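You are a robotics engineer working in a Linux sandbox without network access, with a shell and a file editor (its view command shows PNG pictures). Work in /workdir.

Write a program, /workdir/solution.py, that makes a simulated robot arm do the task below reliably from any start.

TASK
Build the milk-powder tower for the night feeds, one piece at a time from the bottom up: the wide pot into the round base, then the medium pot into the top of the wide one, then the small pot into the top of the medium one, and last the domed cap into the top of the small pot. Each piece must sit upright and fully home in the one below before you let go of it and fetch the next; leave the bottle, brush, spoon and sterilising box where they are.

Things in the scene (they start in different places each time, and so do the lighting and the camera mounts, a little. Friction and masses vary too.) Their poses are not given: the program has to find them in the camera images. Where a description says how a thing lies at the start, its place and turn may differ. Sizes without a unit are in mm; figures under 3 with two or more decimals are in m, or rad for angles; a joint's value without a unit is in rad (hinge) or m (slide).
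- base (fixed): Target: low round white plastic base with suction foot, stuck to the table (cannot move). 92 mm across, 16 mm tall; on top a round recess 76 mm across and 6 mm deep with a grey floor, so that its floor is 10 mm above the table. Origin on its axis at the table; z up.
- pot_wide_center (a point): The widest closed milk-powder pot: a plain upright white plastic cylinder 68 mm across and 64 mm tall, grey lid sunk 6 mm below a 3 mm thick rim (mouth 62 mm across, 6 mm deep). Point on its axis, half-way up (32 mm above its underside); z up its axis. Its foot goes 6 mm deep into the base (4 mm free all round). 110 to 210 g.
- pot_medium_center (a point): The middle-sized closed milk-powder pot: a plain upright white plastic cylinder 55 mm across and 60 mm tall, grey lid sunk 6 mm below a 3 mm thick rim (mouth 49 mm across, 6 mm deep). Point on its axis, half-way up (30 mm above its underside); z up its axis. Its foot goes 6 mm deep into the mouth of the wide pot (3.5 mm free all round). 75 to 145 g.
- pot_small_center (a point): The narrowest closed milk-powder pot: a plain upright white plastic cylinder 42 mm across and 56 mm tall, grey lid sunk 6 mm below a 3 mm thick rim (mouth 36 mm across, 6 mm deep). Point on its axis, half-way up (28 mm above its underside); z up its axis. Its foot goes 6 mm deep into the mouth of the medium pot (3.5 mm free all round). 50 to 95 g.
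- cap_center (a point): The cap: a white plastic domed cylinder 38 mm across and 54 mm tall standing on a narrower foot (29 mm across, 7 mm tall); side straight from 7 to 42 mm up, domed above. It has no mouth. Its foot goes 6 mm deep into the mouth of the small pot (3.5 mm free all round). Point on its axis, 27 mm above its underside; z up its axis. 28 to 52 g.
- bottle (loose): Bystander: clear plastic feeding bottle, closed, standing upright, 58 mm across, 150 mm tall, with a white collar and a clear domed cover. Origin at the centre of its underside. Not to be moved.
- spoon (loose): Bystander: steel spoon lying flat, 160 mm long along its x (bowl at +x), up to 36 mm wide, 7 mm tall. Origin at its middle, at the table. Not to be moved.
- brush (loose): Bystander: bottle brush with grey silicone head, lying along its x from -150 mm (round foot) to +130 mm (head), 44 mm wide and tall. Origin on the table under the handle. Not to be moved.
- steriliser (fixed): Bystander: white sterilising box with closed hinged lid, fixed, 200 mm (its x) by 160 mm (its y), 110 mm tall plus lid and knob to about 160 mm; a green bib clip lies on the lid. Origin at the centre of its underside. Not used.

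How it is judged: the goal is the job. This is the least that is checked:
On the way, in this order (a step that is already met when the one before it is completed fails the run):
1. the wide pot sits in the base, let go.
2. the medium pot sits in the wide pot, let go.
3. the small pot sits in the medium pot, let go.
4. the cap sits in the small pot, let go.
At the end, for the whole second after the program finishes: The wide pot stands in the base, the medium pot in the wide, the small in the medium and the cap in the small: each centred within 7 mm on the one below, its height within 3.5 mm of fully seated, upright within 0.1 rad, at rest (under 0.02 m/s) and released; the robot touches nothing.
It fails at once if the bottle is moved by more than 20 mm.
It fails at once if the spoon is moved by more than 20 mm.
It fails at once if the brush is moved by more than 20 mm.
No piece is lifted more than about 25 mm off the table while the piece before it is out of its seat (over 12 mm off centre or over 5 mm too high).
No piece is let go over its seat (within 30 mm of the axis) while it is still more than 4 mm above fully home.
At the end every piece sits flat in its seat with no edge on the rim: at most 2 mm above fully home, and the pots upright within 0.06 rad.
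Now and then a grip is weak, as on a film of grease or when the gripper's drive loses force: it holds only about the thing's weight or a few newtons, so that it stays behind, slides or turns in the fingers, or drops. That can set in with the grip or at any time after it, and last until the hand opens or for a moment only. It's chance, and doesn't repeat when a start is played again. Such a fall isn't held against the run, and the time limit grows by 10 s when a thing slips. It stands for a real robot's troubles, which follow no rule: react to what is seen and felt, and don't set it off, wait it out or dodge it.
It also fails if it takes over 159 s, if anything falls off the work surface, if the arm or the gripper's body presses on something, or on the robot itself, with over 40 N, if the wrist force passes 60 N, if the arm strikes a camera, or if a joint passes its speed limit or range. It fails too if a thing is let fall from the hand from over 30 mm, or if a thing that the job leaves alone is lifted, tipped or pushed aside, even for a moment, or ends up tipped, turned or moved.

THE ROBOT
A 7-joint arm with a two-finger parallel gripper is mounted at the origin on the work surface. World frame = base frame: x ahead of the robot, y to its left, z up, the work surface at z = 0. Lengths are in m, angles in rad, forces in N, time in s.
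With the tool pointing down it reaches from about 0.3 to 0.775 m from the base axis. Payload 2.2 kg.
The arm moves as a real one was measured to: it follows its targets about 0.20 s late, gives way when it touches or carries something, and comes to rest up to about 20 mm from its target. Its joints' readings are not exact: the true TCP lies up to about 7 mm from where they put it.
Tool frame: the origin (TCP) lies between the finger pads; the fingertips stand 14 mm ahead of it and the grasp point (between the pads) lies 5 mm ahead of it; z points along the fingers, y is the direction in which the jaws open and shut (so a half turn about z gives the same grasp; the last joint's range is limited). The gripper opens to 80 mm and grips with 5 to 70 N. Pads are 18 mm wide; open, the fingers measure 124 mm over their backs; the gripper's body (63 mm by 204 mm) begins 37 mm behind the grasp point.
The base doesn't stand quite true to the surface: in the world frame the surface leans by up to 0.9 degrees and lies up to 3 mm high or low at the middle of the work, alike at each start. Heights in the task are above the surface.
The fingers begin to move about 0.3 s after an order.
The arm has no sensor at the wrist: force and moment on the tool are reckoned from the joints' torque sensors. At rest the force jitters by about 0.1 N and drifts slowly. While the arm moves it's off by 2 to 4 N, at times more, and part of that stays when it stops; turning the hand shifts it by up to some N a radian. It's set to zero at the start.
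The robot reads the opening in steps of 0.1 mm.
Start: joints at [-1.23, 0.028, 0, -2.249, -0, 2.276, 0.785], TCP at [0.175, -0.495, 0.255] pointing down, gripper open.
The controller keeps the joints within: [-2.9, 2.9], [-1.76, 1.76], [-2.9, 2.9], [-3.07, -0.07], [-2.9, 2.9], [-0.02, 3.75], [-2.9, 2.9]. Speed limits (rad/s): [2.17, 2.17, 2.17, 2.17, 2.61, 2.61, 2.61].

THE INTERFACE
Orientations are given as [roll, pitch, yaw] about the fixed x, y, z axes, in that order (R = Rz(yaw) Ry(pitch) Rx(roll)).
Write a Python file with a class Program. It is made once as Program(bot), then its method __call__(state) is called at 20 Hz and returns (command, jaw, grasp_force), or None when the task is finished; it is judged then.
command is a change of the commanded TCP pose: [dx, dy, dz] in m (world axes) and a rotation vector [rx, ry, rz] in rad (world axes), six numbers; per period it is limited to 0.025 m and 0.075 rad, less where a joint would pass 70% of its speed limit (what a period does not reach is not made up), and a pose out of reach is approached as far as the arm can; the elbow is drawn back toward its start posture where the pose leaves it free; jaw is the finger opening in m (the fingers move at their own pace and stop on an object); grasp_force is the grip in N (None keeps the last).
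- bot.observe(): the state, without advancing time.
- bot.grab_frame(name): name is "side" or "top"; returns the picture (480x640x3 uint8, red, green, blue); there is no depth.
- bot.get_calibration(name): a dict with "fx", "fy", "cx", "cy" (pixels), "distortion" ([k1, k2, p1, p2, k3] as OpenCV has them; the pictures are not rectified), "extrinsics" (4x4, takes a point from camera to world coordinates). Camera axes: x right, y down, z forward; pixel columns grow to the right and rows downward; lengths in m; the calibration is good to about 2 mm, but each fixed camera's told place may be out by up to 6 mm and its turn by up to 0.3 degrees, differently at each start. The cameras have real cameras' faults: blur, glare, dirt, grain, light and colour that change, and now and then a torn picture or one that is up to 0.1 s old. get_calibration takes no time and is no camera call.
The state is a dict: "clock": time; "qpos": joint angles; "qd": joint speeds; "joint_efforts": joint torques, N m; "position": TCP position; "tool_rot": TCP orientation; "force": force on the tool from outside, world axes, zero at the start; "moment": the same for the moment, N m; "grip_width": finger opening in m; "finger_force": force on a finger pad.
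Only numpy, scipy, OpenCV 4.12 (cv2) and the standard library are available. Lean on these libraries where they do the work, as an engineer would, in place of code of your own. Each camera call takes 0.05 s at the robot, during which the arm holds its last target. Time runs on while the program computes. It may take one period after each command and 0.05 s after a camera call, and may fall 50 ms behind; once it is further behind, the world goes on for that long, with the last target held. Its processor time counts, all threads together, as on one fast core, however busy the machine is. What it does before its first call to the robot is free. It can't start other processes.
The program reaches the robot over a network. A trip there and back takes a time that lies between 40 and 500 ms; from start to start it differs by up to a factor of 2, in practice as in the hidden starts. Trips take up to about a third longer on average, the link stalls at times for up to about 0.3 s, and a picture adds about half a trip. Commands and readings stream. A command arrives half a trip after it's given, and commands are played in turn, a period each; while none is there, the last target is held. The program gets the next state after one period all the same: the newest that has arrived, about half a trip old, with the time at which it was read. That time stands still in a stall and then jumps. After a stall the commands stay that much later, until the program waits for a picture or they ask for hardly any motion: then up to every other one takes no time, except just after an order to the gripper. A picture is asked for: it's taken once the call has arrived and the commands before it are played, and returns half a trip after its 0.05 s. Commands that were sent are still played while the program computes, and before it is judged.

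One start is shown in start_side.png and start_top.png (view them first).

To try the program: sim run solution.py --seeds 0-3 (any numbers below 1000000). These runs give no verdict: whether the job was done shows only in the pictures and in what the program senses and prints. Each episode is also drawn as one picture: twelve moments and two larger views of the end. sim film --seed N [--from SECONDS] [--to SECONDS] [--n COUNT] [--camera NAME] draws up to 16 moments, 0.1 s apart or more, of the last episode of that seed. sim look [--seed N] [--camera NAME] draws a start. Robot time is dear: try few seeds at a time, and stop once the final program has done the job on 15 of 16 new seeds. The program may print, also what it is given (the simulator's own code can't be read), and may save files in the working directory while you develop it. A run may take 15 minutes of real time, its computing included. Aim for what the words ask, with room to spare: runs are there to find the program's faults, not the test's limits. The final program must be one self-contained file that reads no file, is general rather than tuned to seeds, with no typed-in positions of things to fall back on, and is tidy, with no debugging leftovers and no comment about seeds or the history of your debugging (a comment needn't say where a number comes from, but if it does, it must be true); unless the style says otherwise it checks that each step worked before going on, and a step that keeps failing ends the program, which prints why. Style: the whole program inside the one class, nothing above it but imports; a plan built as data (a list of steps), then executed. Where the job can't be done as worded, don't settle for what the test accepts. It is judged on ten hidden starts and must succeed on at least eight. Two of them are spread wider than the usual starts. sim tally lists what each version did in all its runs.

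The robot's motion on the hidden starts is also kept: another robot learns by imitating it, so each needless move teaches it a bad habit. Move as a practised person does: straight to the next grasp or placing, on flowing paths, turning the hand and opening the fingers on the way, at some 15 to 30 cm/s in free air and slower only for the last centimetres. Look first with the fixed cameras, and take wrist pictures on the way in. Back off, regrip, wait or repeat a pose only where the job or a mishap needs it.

View /workdir/start_side.png

View /workdir/start_top.png

```bash
cd /workdir; ls -la; sim --help; sim run --help; sim look --help; sim film --help; nproc; python3 -c "import cv2,scipy,numpy;print(cv2.__version__,scipy.__version__,numpy.__version__)"
```

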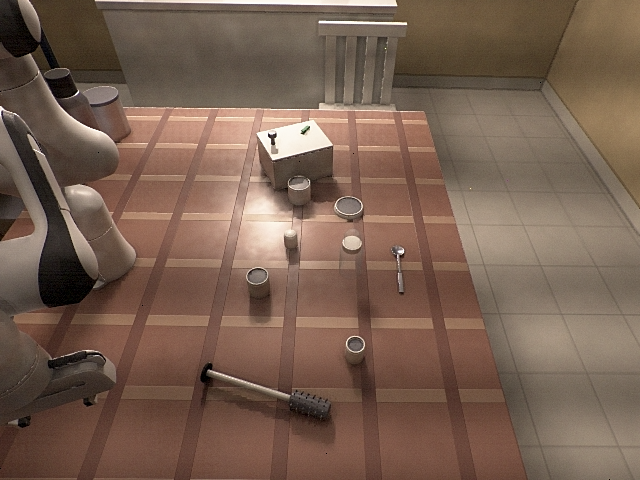

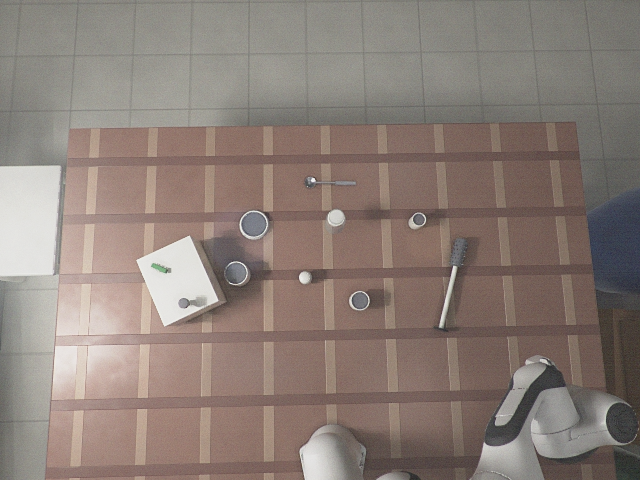

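```text
total 972
drwxr-xr-x  3 agent agent   4096 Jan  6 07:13 .
drwxr-xr-x 23 root  root    4096 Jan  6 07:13 ..
drwxr-xr-x  2 agent agent   4096 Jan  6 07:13 pics
-rw-r--r--  1 agent agent 472391 Jan  1  1970 start_side.png
-rw-r--r--  1 agent agent 503894 Jan  1  1970 start_top.png
usage: sim [-h] {run,look,film,tally} ...

positional arguments:
  {run,look,film,tally}

options:
  -h, --help            show this help message and exit
usage: sim run [-h] [--seeds SEEDS] [--film] program

positional arguments:
  program

options:
  -h, --help     show this help message and exit
  --seeds SEEDS
  --film
usage: sim look [-h] [--seed SEED] [--camera CAMERA]

options:
  -h, --help       show this help message and exit
  --seed SEED
  --camera CAMERA
usage: sim film [-h] [--seed SEED] [--from START] [--to STOP] [--n N]
                [--camera CAMERA]

options:
  -h, --help       show this help message and exit
  --seed SEED
  --from START
  --to STOP
  --n N
  --camera CAMERA
4
4.12.0 1.16.1 2.3.5
```

```bash
cd /workdir; for s in 1 2 3 4 5 6 7 8; do sim look --seed $s; done; ls -la pics; sim tally
```

```text
picture: /workdir/pics/look_1.png
picture: /workdir/pics/look_2.png
picture: /workdir/pics/look_3.png
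picture: /workdir/pics/look_4.png
picture: /workdir/pics/look_5.png
picture: /workdir/pics/look_6.png
picture: /workdir/pics/look_7.png
picture: /workdir/pics/look_8.png
total 3408
drwxr-xr-x 2 agent agent   4096 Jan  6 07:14 .
drwxr-xr-x 3 agent agent   4096 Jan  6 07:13 ..
-rw-r--r-- 1 agent agent 401189 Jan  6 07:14 look_1.png
-rw-r--r-- 1 agent agent 390624 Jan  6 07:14 look_2.png
-rw-r--r-- 1 agent agent 422815 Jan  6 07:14 look_3.png
-rw-r--r-- 1 agent agent 566178 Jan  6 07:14 look_4.png
-rw-r--r-- 1 agent agent 467212 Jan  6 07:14 look_5.png
-rw-r--r-- 1 agent agent 395986 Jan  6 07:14 look_6.png
-rw-r--r-- 1 agent agent 405608 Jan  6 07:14 look_7.png
-rw-r--r-- 1 agent agent 412414 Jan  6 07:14 look_8.png
no runs yet
```

```bash
cd /workdir; mkdir -p dev; for s in 1 2 3 4 5 6 7 8; do cp pics/look_$s.png dev/look_side_$s.png; sim look --seed $s --camera top; done; ls pics; python3 -c "
import cv2;print(cv2.imread('dev/look_side_1.png').shape)"
```

View /workdir/dev/look_side_1.png

```text
picture: /workdir/pics/look_9.png
picture: /workdir/pics/look_10.png
picture: /workdir/pics/look_11.png
picture: /workdir/pics/look_12.png
picture: /workdir/pics/look_13.png
picture: /workdir/pics/look_14.png
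picture: /workdir/pics/look_15.png
picture: /workdir/pics/look_16.png
look_1.png
look_10.png
look_11.png
look_12.png
look_13.png
look_14.png
look_15.png
look_16.png
look_2.png
look_3.png
look_4.png
look_5.png
look_6.png
look_7.png
look_8.png
look_9.png
(480, 640, 3)
```

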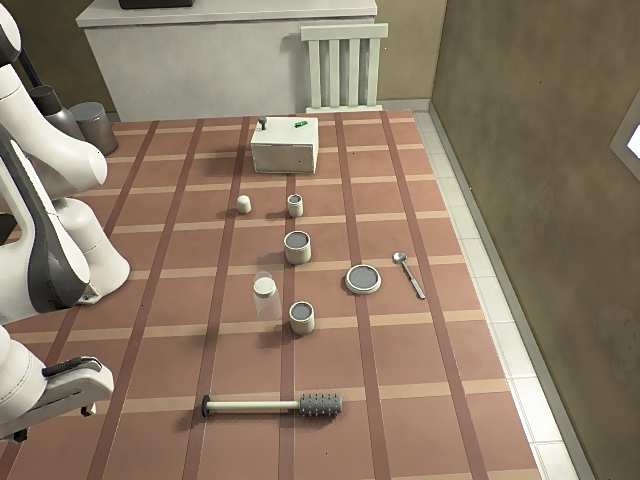

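```bash
cd /workdir; python3 -c "
import cv2,numpy as np
for name,off in (('side',0),('top',8)):
    ims=[cv2.imread(f'pics/look_{off+i}.png')[90:450,100:560] for i in range(1,9)]
    cv2.imwrite(f'dev/m_{name}.png',np.vstack([np.hstack(ims[:4]),np.hstack(ims[4:])]))
"
```

View /workdir/dev/m_side.png

View /workdir/dev/m_top.png

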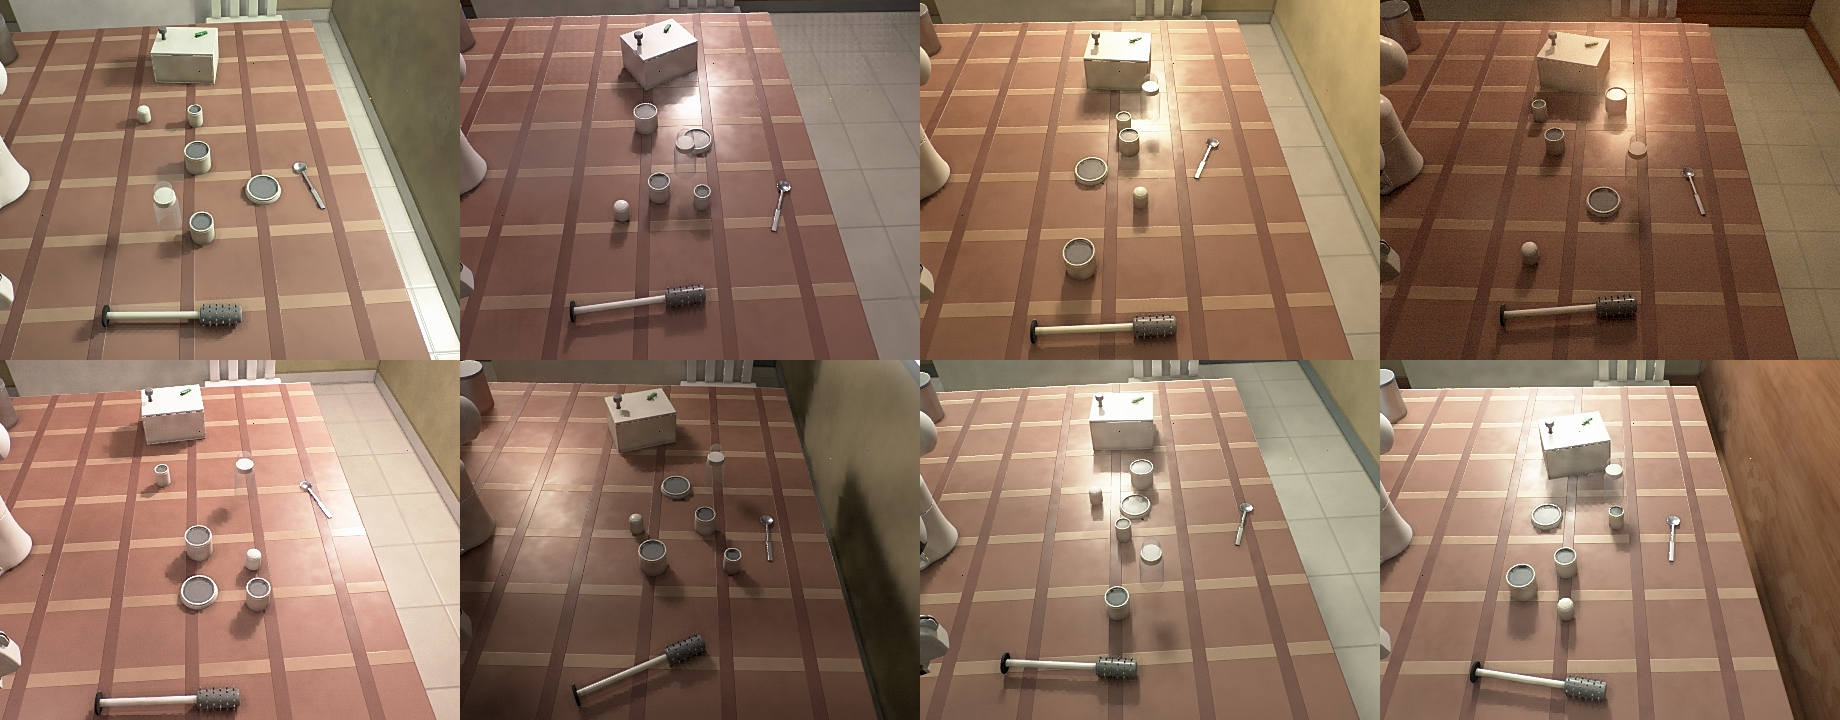

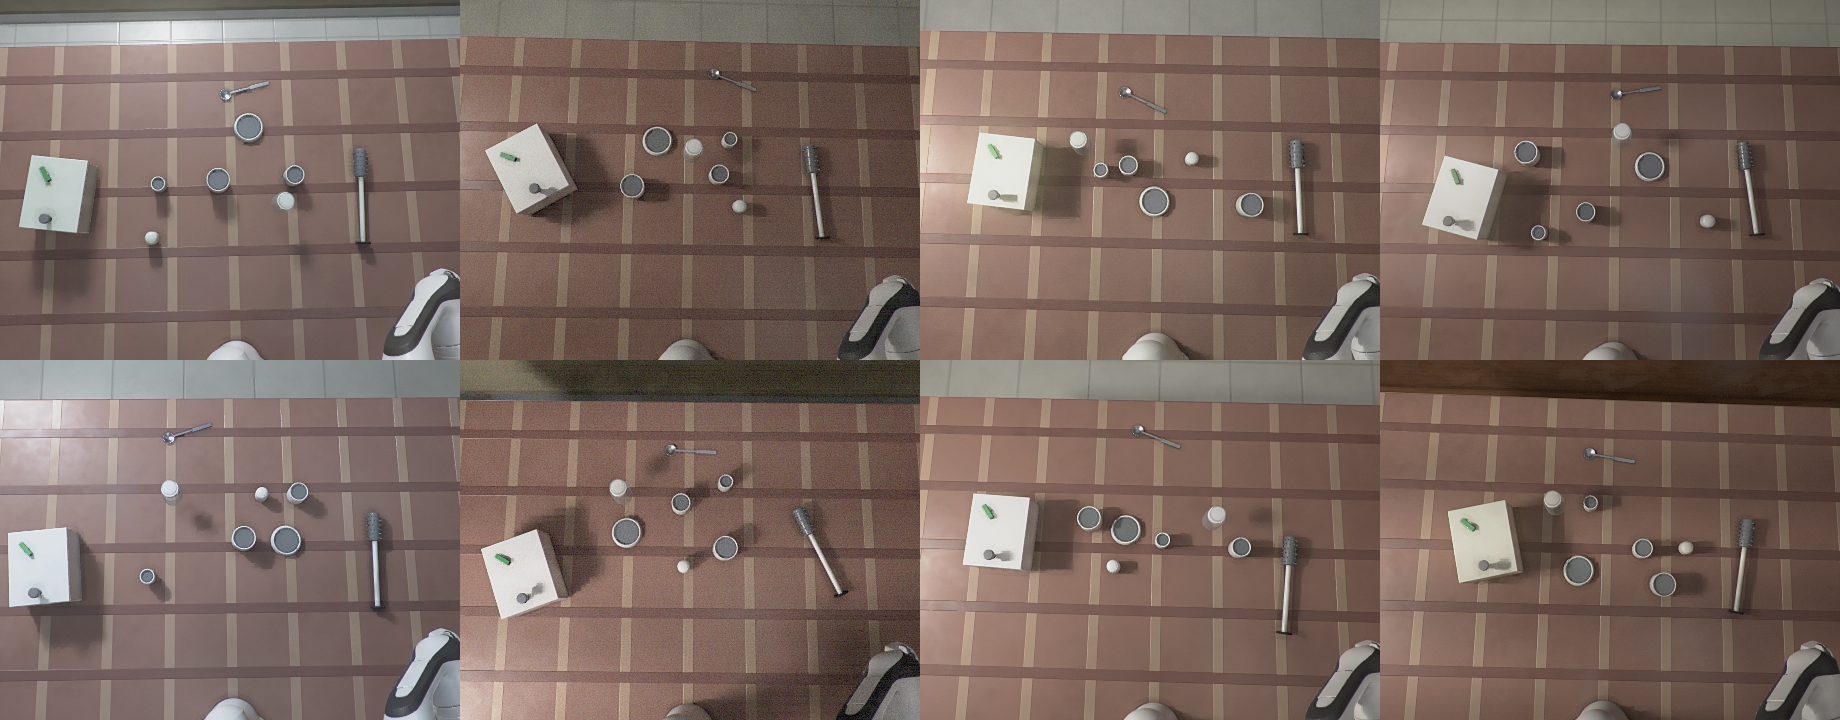

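```bash
cd /workdir; mkdir -p dev/cap; cat > dev/capture.py <<'E'
import numpy as np, pickle, os, time
class Program:
    def __init__(s, bot):
        s.bot=bot
    def __call__(s, st):
        b=s.bot
        d={'cal':{n:b.get_calibration(n) for n in('side','top')},'st':st,'im':{'side':[],'top':[]},'t':[]}
        for i in range(3):
            for n in('side','top'):
                d['im'][n].append(b.grab_frame(n)); d['t'].append(b.observe()['clock'])
        k=len(os.listdir('/workdir/dev/cap'))
        fn='/workdir/dev/cap/%d_%d.pkl'%(k,int(d['cal']['top']['extrinsics'][0][3]*1e6))
        pickle.dump(d,open(fn,'wb'))
        print(fn,np.round(d['t'],2))
        if k<2: print(d['cal'],st)
        return None
E
time sim run dev/capture.py --seeds 0-3; ls dev/cap pics
```

```text
seed 0: ran (2.27 s)
  peaks (forces smoothed over 0.04 s; joint_speed as a share of its limit): {'wrist_N': 0.07, 'joint_speed': 0.0}
  printed:
    /workdir/dev/cap/3_359771.pkl [0.12 0.29 0.45 0.61 0.78 0.93]
seed 1: ran (2.18 s)
  peaks (forces smoothed over 0.04 s; joint_speed as a share of its limit): {'wrist_N': 0.07, 'joint_speed': 0.0}
  printed:
    /workdir/dev/cap/1_341167.pkl [0.11 0.26 0.4  0.55 0.69 0.84]
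    {'side': {'fx': 431.4, 'fy': 430.9333333333333, 'cx': 329.1466666666667, 'cy': 240.1, 'distortion': array([-5.457e-02,  6.415e-02,  2.800e-04, -1.000e-05, -2.073e-02]), 'extrinsics': array([[ 0.9986088 , -0.04429589,  0.02860672,  0.57799648],
           [-0.05176013, -0.71986597,  0.69218052, -0.75199321],
           [-0.01006774, -0.69269824, -0.72115725,  0.87720405],
           [ 0.        ,  0.        ,  0.        ,  1.        ]])}, 'top': {'fx': 459.1333333333333, 'fy': 459.1333333333333, 'cx': 319.5, 'cy': 239.5, 'distortion': array([-0.,  0.,  0.,  0.,  0.]), 'extrinsics': array([[-2.01364247e-02, -9.80491115e-01,  1.95529278e-01,
             3.41167009e-01],
           [-9.99785255e-01,  2.07050191e-02,  8.64253269e-04,
             4.08022642e-02],
           [-4.89583009e-03, -1.95469886e-01, -9.80697484e-01,
             1.37967199e+00],
           [ 0.00000000e+00,  0.00000000e+00,  0.00000000e+00,
             1.00000000e+00]])}} {'clock': 0.0, 'qpos': array([-1.23009630e+00,  2.98690162e-02,  1.28385821e-04, -2.25392597e+00,
            5.74458651e-06,  2.27604133e+00,  7.85391225e-01]), 'qd': array([-1.42930371e-03,  7.53326238e-05,  2.12953059e-03,  2.01756136e-03,
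            1.16316729e-03,  1.12678325e-03,  7.36809058e-04]), 'joint_efforts': array([ -0.30160293, -30.0063321 ,  -0.20889571,  21.85410227,
             0.50349868,   2.56975081,   0.03418718]), 'position': array([ 0.17473148, -0.49265784,  0.25134612]), 'tool_rot': array([-3.14158443,  0.00775366, -1.22996588]), 'force': array([0., 0., 0.]), 'moment': array([ 0.0030682 , -0.00701991,  0.00207691]), 'finger_force': 0.0, 'grip_width': 0.080512}
seed 2: ran (2.45 s)
  peaks (forces smoothed over 0.04 s; joint_speed as a share of its limit): {'wrist_N': 0.07, 'joint_speed': 0.0}
  printed:
    /workdir/dev/cap/2_352366.pkl [0.15 0.33 0.53 0.72 0.91 1.11]
seed 3: ran (2.47 s)
  peaks (forces smoothed over 0.04 s; joint_speed as a share of its limit): {'wrist_N': 0.07, 'joint_speed': 0.0}
  printed:
    /workdir/dev/cap/0_366459.pkl [0.14 0.33 0.54 0.73 0.92 1.12]
    {'side': {'fx': 431.4, 'fy': 430.9333333333333, 'cx': 329.1466666666667, 'cy': 240.1, 'distortion': array([-5.457e-02,  6.415e-02,  2.800e-04, -1.000e-05, -2.073e-02]), 'extrinsics': array([[ 0.9991805 , -0.01441442,  0.03782256,  0.55847866],
           [-0.03658684, -0.72131809,  0.69163691, -0.74279617],
           [ 0.01731255, -0.69245392, -0.72125436,  0.86222269],
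           [ 0.        ,  0.        ,  0.        ,  1.        ]])}, 'top': {'fx': 459.1333333333333, 'fy': 459.1333333333333, 'cx': 319.5, 'cy': 239.5, 'distortion': array([-0.,  0.,  0.,  0.,  0.]), 'extrinsics': array([[ 0.02319354, -0.98567853,  0.1670326 ,  0.36645994],
           [-0.99971761, -0.0220026 ,  0.00897729,  0.04127399],
           [-0.00517357, -0.16719365, -0.9859105 ,  1.38548473],
           [ 0.        ,  0.        ,  0.        ,  1.        ]])}} {'clock': 0.0, 'qpos': array([-1.23008837e+00,  2.98659467e-02,  1.20893860e-04, -2.25390936e+00,
            3.40978090e-05,  2.27603023e+00,  7.85411908e-01]), 'qd': array([ 1.70242820e-04,  1.07400883e-03, -9.05745179e-06, -2.62136264e-04,
            1.45103329e-04, -1.16331598e-03,  7.61806499e-07]), 'joint_efforts': array([ -0.2733315 , -30.02241534,  -0.2407603 ,  21.78481702,
             0.4824359 ,   2.57840836,   0.04102558]), 'position': array([ 0.17473585, -0.49266109,  0.25135392]), 'tool_rot': array([-3.14156337,  0.00774508, -1.23000451]), 'force': array([0., 0., 0.]), 'moment': array([-0.00204202, -0.00283878, -0.00434099]), 'finger_force': 0.0, 'grip_width': 0.080512}
4 run
dev/cap:
0_366459.pkl
1_341167.pkl
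2_352366.pkl
3_359771.pkl

pics:
look_1.png
look_10.png
look_11.png
look_12.png
look_13.png
look_14.png
look_15.png
look_16.png
look_2.png
look_3.png
look_4.png
look_5.png
look_6.png
look_7.png
look_8.png
look_9.png

real	0m4.854s
user	0m0.015s
sys	0m0.015s
```

```bash
cd /workdir; sim run dev/capture.py --seeds 4-23 | grep -E "pkl" > dev/capidx.txt; cat dev/capidx.txt
cd dev/cap; mv 3_359771.pkl s0.pkl; mv 1_341167.pkl s1.pkl; mv 2_352366.pkl s2.pkl; mv 0_366459.pkl s3.pkl; i=4; for f in $(awk '{print $1}' ../capidx.txt); do mv $f s$i.pkl; i=$((i+1)); done; ls
cd ..; python3 -c "
import cv2,pickle,numpy as np
d=pickle.load(open('cap/s1.pkl','rb'))
a=d['im']['side'][0][170:350,220:400,::-1];b=d['im']['top'][0][190:370,230:410,::-1]
d=pickle.load(open('cap/s4.pkl','rb'))
c=d['im']['side'][0][170:350,220:400,::-1];e=d['im']['top'][0][190:370,230:410,::-1]
cv2.imwrite('z.png',cv2.resize(np.vstack([np.hstack([a,b]),np.hstack([c,e])]),None,fx=4,fy=4,interpolation=cv2.INTER_CUBIC))"
```

View /workdir/dev/z.png

```text
    /workdir/dev/cap/4_343704.pkl [0.13 0.31 0.48 0.66 0.83 1.01]
    /workdir/dev/cap/5_353035.pkl [0.12 0.31 0.47 0.63 0.8  0.98]
    /workdir/dev/cap/7_379885.pkl [0.12 0.28 0.44 0.6  0.77 0.92]
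    /workdir/dev/cap/6_340429.pkl [0.14 0.34 0.54 0.73 0.92 1.12]
    /workdir/dev/cap/8_372516.pkl [0.1  0.22 0.36 0.48 0.61 0.73]
    /workdir/dev/cap/9_352382.pkl [0.12 0.25 0.4  0.54 0.69 0.83]
    /workdir/dev/cap/10_378850.pkl [0.12 0.27 0.42 0.57 0.72 0.87]
    /workdir/dev/cap/11_348921.pkl [0.14 0.32 0.5  0.68 0.86 1.04]
    /workdir/dev/cap/12_360615.pkl [0.12 0.25 0.39 0.52 0.67 0.81]
    /workdir/dev/cap/13_377056.pkl [0.11 0.24 0.38 0.52 0.65 0.79]
    /workdir/dev/cap/15_373239.pkl [0.13 0.31 0.48 0.66 0.82 1.  ]
    /workdir/dev/cap/14_349429.pkl [0.1  0.23 0.36 0.49 0.62 0.74]
    /workdir/dev/cap/16_351541.pkl [0.12 0.27 0.41 0.56 0.71 0.86]
    /workdir/dev/cap/17_380167.pkl [0.11 0.25 0.39 0.52 0.67 0.8 ]
    /workdir/dev/cap/18_362531.pkl [0.15 0.34 0.52 0.72 0.92 1.11]
    /workdir/dev/cap/19_375067.pkl [0.12 0.26 0.4  0.54 0.68 0.82]
    /workdir/dev/cap/20_374374.pkl [0.12 0.25 0.39 0.52 0.67 0.8 ]
    /workdir/dev/cap/22_373998.pkl [0.12 0.27 0.41 0.56 0.71 0.86]
    /workdir/dev/cap/21_346784.pkl [0.12 0.25 0.39 0.53 0.67 0.81]
    /workdir/dev/cap/23_364268.pkl [0.13 0.3  0.48 0.64 0.81 0.97]
s0.pkl
s1.pkl
s10.pkl
s11.pkl
s12.pkl
s13.pkl
s14.pkl
s15.pkl
s16.pkl
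s17.pkl
s18.pkl
s19.pkl
s2.pkl
s20.pkl
s21.pkl
s22.pkl
s23.pkl
s3.pkl
s4.pkl
s5.pkl
s6.pkl
s7.pkl
s8.pkl
s9.pkl
```

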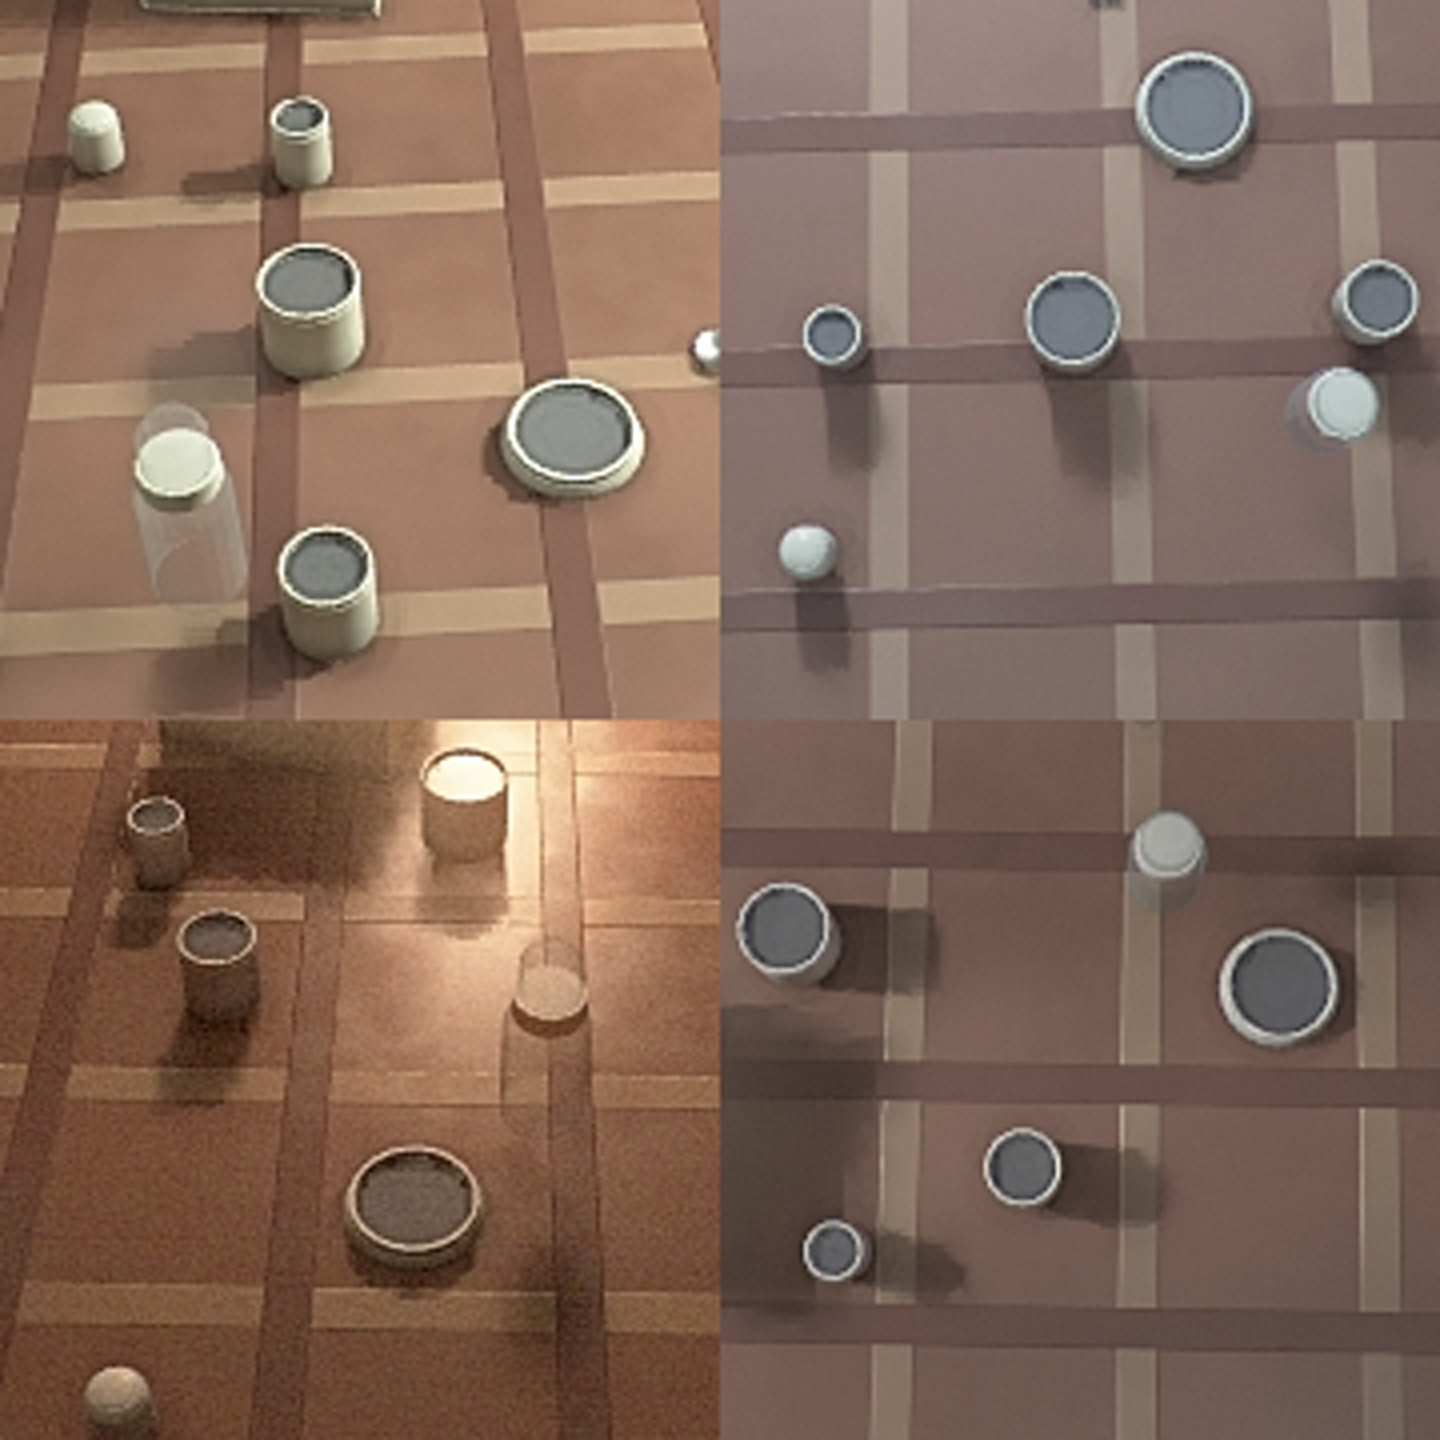

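```bash
cd /workdir/dev; cat > det0.py <<'E'
import numpy as np, cv2, pickle, sys, time
from scipy import ndimage, optimize
def cam(c):
    K=np.array([[c['fx'],0,c['cx']],[0,c['fy'],c['cy']],[0,0,1.]]);T=np.linalg.inv(c['extrinsics'])
    return dict(K=K,D=np.array(c['distortion'],float),R=T[:3,:3],t=T[:3,3],eye=np.array(c['extrinsics'])[:3,3],r=cv2.Rodrigues(T[:3,:3])[0])
def proj(c,P):
    P=np.asarray(P,float);return cv2.projectPoints(P.reshape(-1,3),c['r'],c['t'],c['K'],c['D'])[0].reshape(P.shape[:-1]+(2,))
def plan(c,im,z,o,n,s):
    H=c['R']@np.array([[s,0,o[0]],[0,s,o[1]],[0,0,z]]);H[:,2]+=c['t']
    m=cv2.initUndistortRectifyMap(c['K'],c['D'],np.linalg.inv(H),np.eye(3),n,cv2.CV_32FC1)
    return cv2.remap(im,*m,cv2.INTER_LINEAR,borderMode=cv2.BORDER_REPLICATE)
S=dict(base=(.042,.038,.016),wide=(.034,.031,.064),medium=(.0275,.0245,.060),small=(.021,.018,.056),cap=(.019,0,.042),bottle=(.024,0,.118))
def cands(c,g,name):
    R,r,h=S[name];s=.002;o=(.25,-.45)
    p=plan(c,g,h,o,(290,450),s)
    k=int((R+.007)/s);yy,xx=np.mgrid[-k:k+1,-k:k+1]*s;d=np.hypot(xx,yy)
    t=np.clip((R-d)/.003+.5,0,1)-(.8*np.clip((r-d)/.003+.5,0,1) if r else 0)
    m=cv2.matchTemplate(p,t.astype('f4'),cv2.TM_CCOEFF_NORMED)
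    pk=np.argwhere(m==cv2.dilate(m,np.ones((11,11))));v=m[tuple(pk.T)];i=np.argsort(-v)[:4]
    return [(v[j],np.array(o)+(pk[j][::-1]+k)*s) for j in i]
if __name__=='__main__':
  for sd in range(24):
    d=pickle.load(open(f'cap/s{sd}.pkl','rb'));c=cam(d['cal']['top'])
    im=np.median(d['im']['top'],0).astype('f4');g=np.log(im[...,1]*.5+im[...,2]*.5+10)
    t=time.time()
    print(sd)
    for n in S:
        print('  ',n,' | '.join('%.2f %.3f %.3f'%(v,*p) for v,p in cands(c,g,n)[:3]))
  print(time.time()-t)
E
python3 det0.py
```

```text
0
   base 0.73 0.578 -0.176 | 0.39 0.570 -0.002 | 0.29 0.624 -0.272
   wide 0.67 0.560 -0.008 | 0.35 0.376 0.292 | 0.34 0.674 -0.098
   medium 0.64 0.674 -0.104 | 0.45 0.472 0.018 | 0.38 0.368 0.164
   small 0.75 0.418 0.230 | 0.57 0.474 0.022 | 0.46 0.638 0.344
   cap 0.90 0.618 0.248 | 0.79 0.644 0.354 | 0.72 0.642 -0.346
   bottle 0.93 0.470 0.020 | 0.69 0.626 0.332 | 0.69 0.456 0.170
1
   base 0.74 0.684 -0.048 | 0.29 0.368 -0.018 | 0.29 0.434 -0.056
   wide 0.63 0.518 0.048 | 0.35 0.666 -0.050 | 0.34 0.532 -0.168
   medium 0.69 0.528 -0.174 | 0.40 0.450 -0.138 | 0.36 0.510 0.046
   small 0.72 0.510 0.224 | 0.54 0.454 -0.142 | 0.41 0.624 -0.328
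   cap 0.88 0.358 0.244 | 0.71 0.456 0.358 | 0.70 0.630 0.184
   bottle 0.88 0.446 -0.134 | 0.65 0.444 0.338 | 0.64 0.608 -0.312
2
   base 0.75 0.650 0.098 | 0.32 0.506 0.176 | 0.28 0.558 -0.080
   wide 0.69 0.504 0.166 | 0.39 0.546 -0.080 | 0.36 0.376 0.246
   medium 0.71 0.542 -0.086 | 0.41 0.618 -0.010 | 0.39 0.650 -0.112
   small 0.67 0.648 -0.120 | 0.57 0.620 -0.010 | 0.44 0.362 0.344
   cap 0.93 0.452 -0.146 | 0.73 0.360 0.354 | 0.72 0.710 0.178
   bottle 0.92 0.610 -0.008 | 0.72 0.364 0.338 | 0.67 0.452 -0.136
3
   base 0.76 0.446 0.008 | 0.37 0.446 -0.274 | 0.26 0.622 -0.206
   wide 0.63 0.438 -0.268 | 0.33 0.448 0.016 | 0.33 0.440 0.000
   medium 0.80 0.546 0.086 | 0.39 0.534 0.174 | 0.39 0.620 0.238
   small 0.75 0.530 0.168 | 0.57 0.616 0.238 | 0.44 0.530 -0.180
   cap 0.92 0.572 -0.098 | 0.75 0.530 -0.176 | 0.73 0.468 -0.350
   bottle 0.95 0.606 0.228 | 0.68 0.524 0.164 | 0.68 0.362 0.332
4
   base 0.76 0.572 -0.100 | 0.32 0.614 0.284 | 0.30 0.440 0.156
   wide 0.73 0.602 0.268 | 0.32 0.442 0.158 | 0.32 0.524 0.386
   medium 0.71 0.432 0.090 | 0.37 0.664 -0.014 | 0.37 0.566 -0.110
   small 0.84 0.370 0.222 | 0.58 0.668 -0.012 | 0.43 0.456 0.000
   cap 0.93 0.410 -0.260 | 0.76 0.638 0.180 | 0.75 0.462 0.006
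   bottle 0.91 0.654 -0.012 | 0.70 0.522 0.168 | 0.70 0.410 -0.242
5
   base 0.74 0.514 -0.164 | 0.33 0.532 -0.036 | 0.28 0.442 0.330
   wide 0.71 0.518 -0.036 | 0.34 0.652 -0.192 | 0.32 0.506 -0.146
   medium 0.65 0.652 -0.200 | 0.36 0.514 -0.042 | 0.36 0.670 0.178
   small 0.72 0.414 0.240 | 0.57 0.666 0.180 | 0.43 0.646 -0.092
   cap 0.91 0.652 -0.092 | 0.70 0.636 0.002 | 0.70 0.288 0.004
   bottle 0.95 0.652 0.172 | 0.67 0.634 -0.080 | 0.65 0.450 0.170
6
   base 0.76 0.552 0.186 | 0.29 0.620 -0.150 | 0.27 0.376 0.256
   wide 0.72 0.504 -0.104 | 0.36 0.552 0.174 | 0.36 0.538 0.184
   medium 0.65 0.636 0.026 | 0.43 0.700 -0.100 | 0.40 0.498 -0.096
   small 0.63 0.700 -0.106 | 0.57 0.676 0.210 | 0.42 0.702 -0.178
   cap 0.86 0.452 0.016 | 0.80 0.640 0.352 | 0.73 0.702 -0.176
   bottle 0.92 0.664 0.202 | 0.66 0.624 0.338 | 0.66 0.684 -0.098
7
   base 0.73 0.556 0.094 | 0.27 0.380 0.080 | 0.26 0.594 0.200
   wide 0.76 0.580 0.198 | 0.39 0.512 -0.230 | 0.38 0.542 0.098
   medium 0.62 0.508 -0.236 | 0.44 0.598 -0.170 | 0.40 0.528 -0.008
   small 0.69 0.524 -0.014 | 0.57 0.600 -0.166 | 0.42 0.634 -0.350
   cap 0.89 0.446 0.126 | 0.75 0.640 -0.348 | 0.72 0.524 0.174
   bottle 0.93 0.588 -0.160 | 0.67 0.618 -0.328 | 0.65 0.452 -0.162
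8
   base 0.77 0.432 0.078 | 0.32 0.586 0.336 | 0.28 0.376 -0.074
   wide 0.65 0.396 -0.166 | 0.37 0.424 0.082 | 0.35 0.432 0.068
   medium 0.72 0.498 -0.106 | 0.41 0.634 0.156 | 0.38 0.432 0.062
   small 0.70 0.628 0.048 | 0.57 0.634 0.162 | 0.43 0.504 -0.232
   cap 0.91 0.504 -0.232 | 0.71 0.702 -0.178 | 0.71 0.704 0.172
   bottle 0.94 0.624 0.154 | 0.70 0.360 0.332 | 0.68 0.502 -0.218
9
   base 0.62 0.658 -0.032 | 0.32 0.650 0.156 | 0.31 0.410 0.362
   wide 0.62 0.646 0.148 | 0.33 0.410 0.342 | 0.33 0.642 -0.036
   medium 0.68 0.414 -0.120 | 0.42 0.474 0.182 | 0.39 0.644 0.140
   small 0.63 0.676 -0.132 | 0.55 0.478 0.186 | 0.41 0.410 -0.128
   cap 0.91 0.480 0.048 | 0.69 0.470 -0.168 | 0.68 0.536 -0.170
   bottle 0.95 0.470 0.178 | 0.64 0.472 0.054 | 0.64 0.622 -0.322
10
   base 0.78 0.568 -0.064 | 0.40 0.544 -0.242 | 0.31 0.550 0.156
   wide 0.66 0.534 -0.238 | 0.34 0.556 -0.052 | 0.34 0.636 0.392
   medium 0.76 0.620 0.198 | 0.41 0.528 -0.226 | 0.38 0.436 -0.036
   small 0.76 0.446 0.232 | 0.60 0.438 -0.036 | 0.40 0.530 -0.160
   cap 0.93 0.438 -0.170 | 0.69 0.528 -0.168 | 0.69 0.290 0.354
   bottle 0.96 0.436 -0.036 | 0.66 0.442 0.224 | 0.63 0.288 0.172
11
   base 0.71 0.510 0.082 | 0.32 0.448 0.326 | 0.28 0.340 0.326
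   wide 0.70 0.480 -0.090 | 0.34 0.400 -0.262 | 0.33 0.450 0.310
   medium 0.64 0.394 -0.268 | 0.50 0.610 -0.222 | 0.36 0.458 0.304
   small 0.59 0.548 0.236 | 0.50 0.612 -0.226 | 0.42 0.350 -0.164
   cap 0.90 0.364 0.196 | 0.76 0.346 0.000 | 0.75 0.696 0.002
   bottle 0.88 0.600 -0.212 | 0.67 0.352 0.002 | 0.66 0.610 -0.322
12
   base 0.76 0.544 -0.006 | 0.30 0.468 -0.140 | 0.28 0.574 0.068
   wide 0.76 0.456 -0.132 | 0.34 0.528 -0.008 | 0.32 0.770 -0.058
   medium 0.71 0.666 0.050 | 0.41 0.586 -0.166 | 0.35 0.448 -0.212
   small 0.75 0.534 0.296 | 0.58 0.592 -0.166 | 0.43 0.456 -0.330
   cap 0.81 0.580 0.146 | 0.71 0.460 -0.340 | 0.69 0.702 -0.168
   bottle 0.95 0.582 -0.158 | 0.65 0.452 0.338 | 0.64 0.286 -0.316
13
   base 0.72 0.696 -0.106 | 0.35 0.586 0.004 | 0.27 0.496 0.018
   wide 0.76 0.578 -0.002 | 0.35 0.420 0.408 | 0.31 0.454 -0.408
   medium 0.85 0.486 0.006 | 0.39 0.414 0.062 | 0.38 0.416 0.404
   small 0.76 0.504 0.188 | 0.57 0.418 0.066 | 0.40 0.642 0.362
   cap 0.91 0.438 -0.258 | 0.77 0.362 -0.340 | 0.75 0.648 0.008
   bottle 0.98 0.414 0.064 | 0.68 0.438 -0.240 | 0.63 0.700 0.010
14
   base 0.77 0.520 0.128 | 0.34 0.536 0.254 | 0.33 0.432 0.254
   wide 0.77 0.524 0.248 | 0.36 0.548 -0.076 | 0.36 0.508 0.118
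   medium 0.78 0.542 -0.080 | 0.39 0.428 0.006 | 0.37 0.518 0.254
   small 0.71 0.578 -0.212 | 0.59 0.430 0.010 | 0.43 0.458 -0.332
   cap 0.90 0.630 0.132 | 0.71 0.526 0.006 | 0.70 0.462 -0.168
   bottle 0.96 0.426 0.010 | 0.67 0.782 -0.154 | 0.67 0.780 0.176
15
   base 0.76 0.706 -0.120 | 0.33 0.560 0.006 | 0.31 0.468 0.346
   wide 0.76 0.546 0.006 | 0.34 0.542 0.180 | 0.33 0.686 -0.106
   medium 0.70 0.542 0.172 | 0.38 0.540 0.000 | 0.37 0.630 0.198
   small 0.68 0.566 -0.188 | 0.58 0.634 0.202 | 0.41 0.528 -0.334
   cap 0.90 0.512 -0.236 | 0.72 0.528 -0.342 | 0.70 0.288 -0.342
   bottle 0.94 0.624 0.196 | 0.67 0.522 -0.318 | 0.65 0.506 -0.220
16
   base 0.76 0.494 -0.278 | 0.32 0.708 0.060 | 0.31 0.616 -0.158
   wide 0.74 0.690 0.054 | 0.37 0.602 -0.156 | 0.36 0.412 0.362
   medium 0.74 0.596 -0.160 | 0.39 0.442 0.184 | 0.36 0.684 0.060
   small 0.83 0.418 -0.066 | 0.59 0.444 0.190 | 0.40 0.452 -0.170
   cap 0.84 0.558 0.240 | 0.78 0.346 0.346 | 0.75 0.522 -0.174
   bottle 0.95 0.438 0.182 | 0.67 0.354 -0.330 | 0.65 0.514 -0.158
17
   base 0.72 0.504 0.136 | 0.35 0.622 -0.110 | 0.30 0.724 -0.010
   wide 0.72 0.612 -0.110 | 0.36 0.704 -0.010 | 0.33 0.560 0.408
   medium 0.60 0.548 -0.196 | 0.40 0.378 0.010 | 0.39 0.700 -0.018
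   small 0.60 0.702 -0.024 | 0.59 0.376 0.010 | 0.41 0.352 -0.168
   cap 0.90 0.462 0.044 | 0.81 0.634 0.358 | 0.73 0.350 0.358
   bottle 0.95 0.378 0.010 | 0.68 0.356 0.340 | 0.66 0.618 0.336
18
   base 0.65 0.598 -0.024 | 0.32 0.532 0.260 | 0.32 0.638 0.350
   wide 0.72 0.522 0.258 | 0.37 0.584 -0.030 | 0.35 0.446 0.114
   medium 0.67 0.508 -0.118 | 0.40 0.624 -0.116 | 0.40 0.490 0.022
   small 0.69 0.618 -0.122 | 0.56 0.492 0.022 | 0.46 0.630 -0.172
   cap 0.94 0.456 0.212 | 0.75 0.354 -0.340 | 0.70 0.290 -0.340
   bottle 0.92 0.486 0.022 | 0.67 0.606 -0.112 | 0.66 0.452 0.196
19
   base 0.78 0.630 -0.076 | 0.33 0.674 0.176 | 0.28 0.448 -0.272
   wide 0.69 0.666 0.164 | 0.32 0.636 0.408 | 0.32 0.466 0.082
   medium 0.81 0.468 0.076 | 0.46 0.652 -0.214 | 0.34 0.622 -0.088
   small 0.66 0.394 -0.174 | 0.55 0.654 -0.212 | 0.41 0.710 0.358
   cap 0.94 0.486 -0.080 | 0.68 0.710 0.358 | 0.68 0.644 0.006
   bottle 0.92 0.642 -0.202 | 0.64 0.790 -0.156 | 0.63 0.478 -0.068
20
   base 0.70 0.554 -0.032 | 0.27 0.412 -0.138 | 0.27 0.628 0.326
   wide 0.68 0.402 -0.132 | 0.38 0.618 -0.308 | 0.34 0.542 -0.344
   medium 0.52 0.616 -0.316 | 0.38 0.456 0.170 | 0.35 0.548 -0.046
   small 0.59 0.588 0.156 | 0.57 0.462 0.170 | 0.48 0.356 0.350
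   cap 0.91 0.542 -0.148 | 0.77 0.464 0.346 | 0.75 0.464 -0.176
   bottle 0.97 0.456 0.166 | 0.70 0.356 0.334 | 0.70 0.380 0.236
21
   base 0.70 0.668 -0.248 | 0.32 0.600 -0.108 | 0.30 0.646 0.392
   wide 0.70 0.590 -0.108 | 0.34 0.652 -0.226 | 0.34 0.376 0.238
   medium 0.75 0.446 0.276 | 0.40 0.640 -0.022 | 0.39 0.582 -0.098
   small 0.69 0.486 -0.018 | 0.55 0.644 -0.022 | 0.42 0.432 0.404
   cap 0.86 0.512 0.088 | 0.79 0.532 -0.164 | 0.72 0.644 -0.168
   bottle 0.91 0.632 -0.020 | 0.65 0.524 -0.154 | 0.63 0.624 0.344
22
   base 0.64 0.644 -0.204 | 0.30 0.674 0.036 | 0.27 0.618 -0.336
   wide 0.63 0.664 0.030 | 0.36 0.468 0.062 | 0.34 0.614 -0.288
   medium 0.82 0.472 0.056 | 0.38 0.476 -0.172 | 0.34 0.554 -0.054
   small 0.80 0.486 0.216 | 0.57 0.480 -0.168 | 0.45 0.536 0.286
   cap 0.92 0.540 0.292 | 0.76 0.352 0.350 | 0.75 0.702 0.174
   bottle 0.93 0.474 -0.162 | 0.69 0.524 0.274 | 0.67 0.690 0.330
23
   base 0.82 0.488 0.172 | 0.34 0.606 -0.238 | 0.28 0.378 0.358
   wide 0.65 0.594 -0.234 | 0.33 0.368 -0.018 | 0.33 0.488 0.174
   medium 0.79 0.416 0.072 | 0.41 0.586 -0.220 | 0.40 0.626 -0.080
   small 0.72 0.626 -0.088 | 0.58 0.608 0.218 | 0.46 0.460 -0.004
   cap 0.86 0.404 -0.188 | 0.74 0.462 0.000 | 0.71 0.638 -0.176
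   bottle 0.94 0.598 0.210 | 0.69 0.612 -0.078 | 0.69 0.402 -0.170
0.017942428588867188
```

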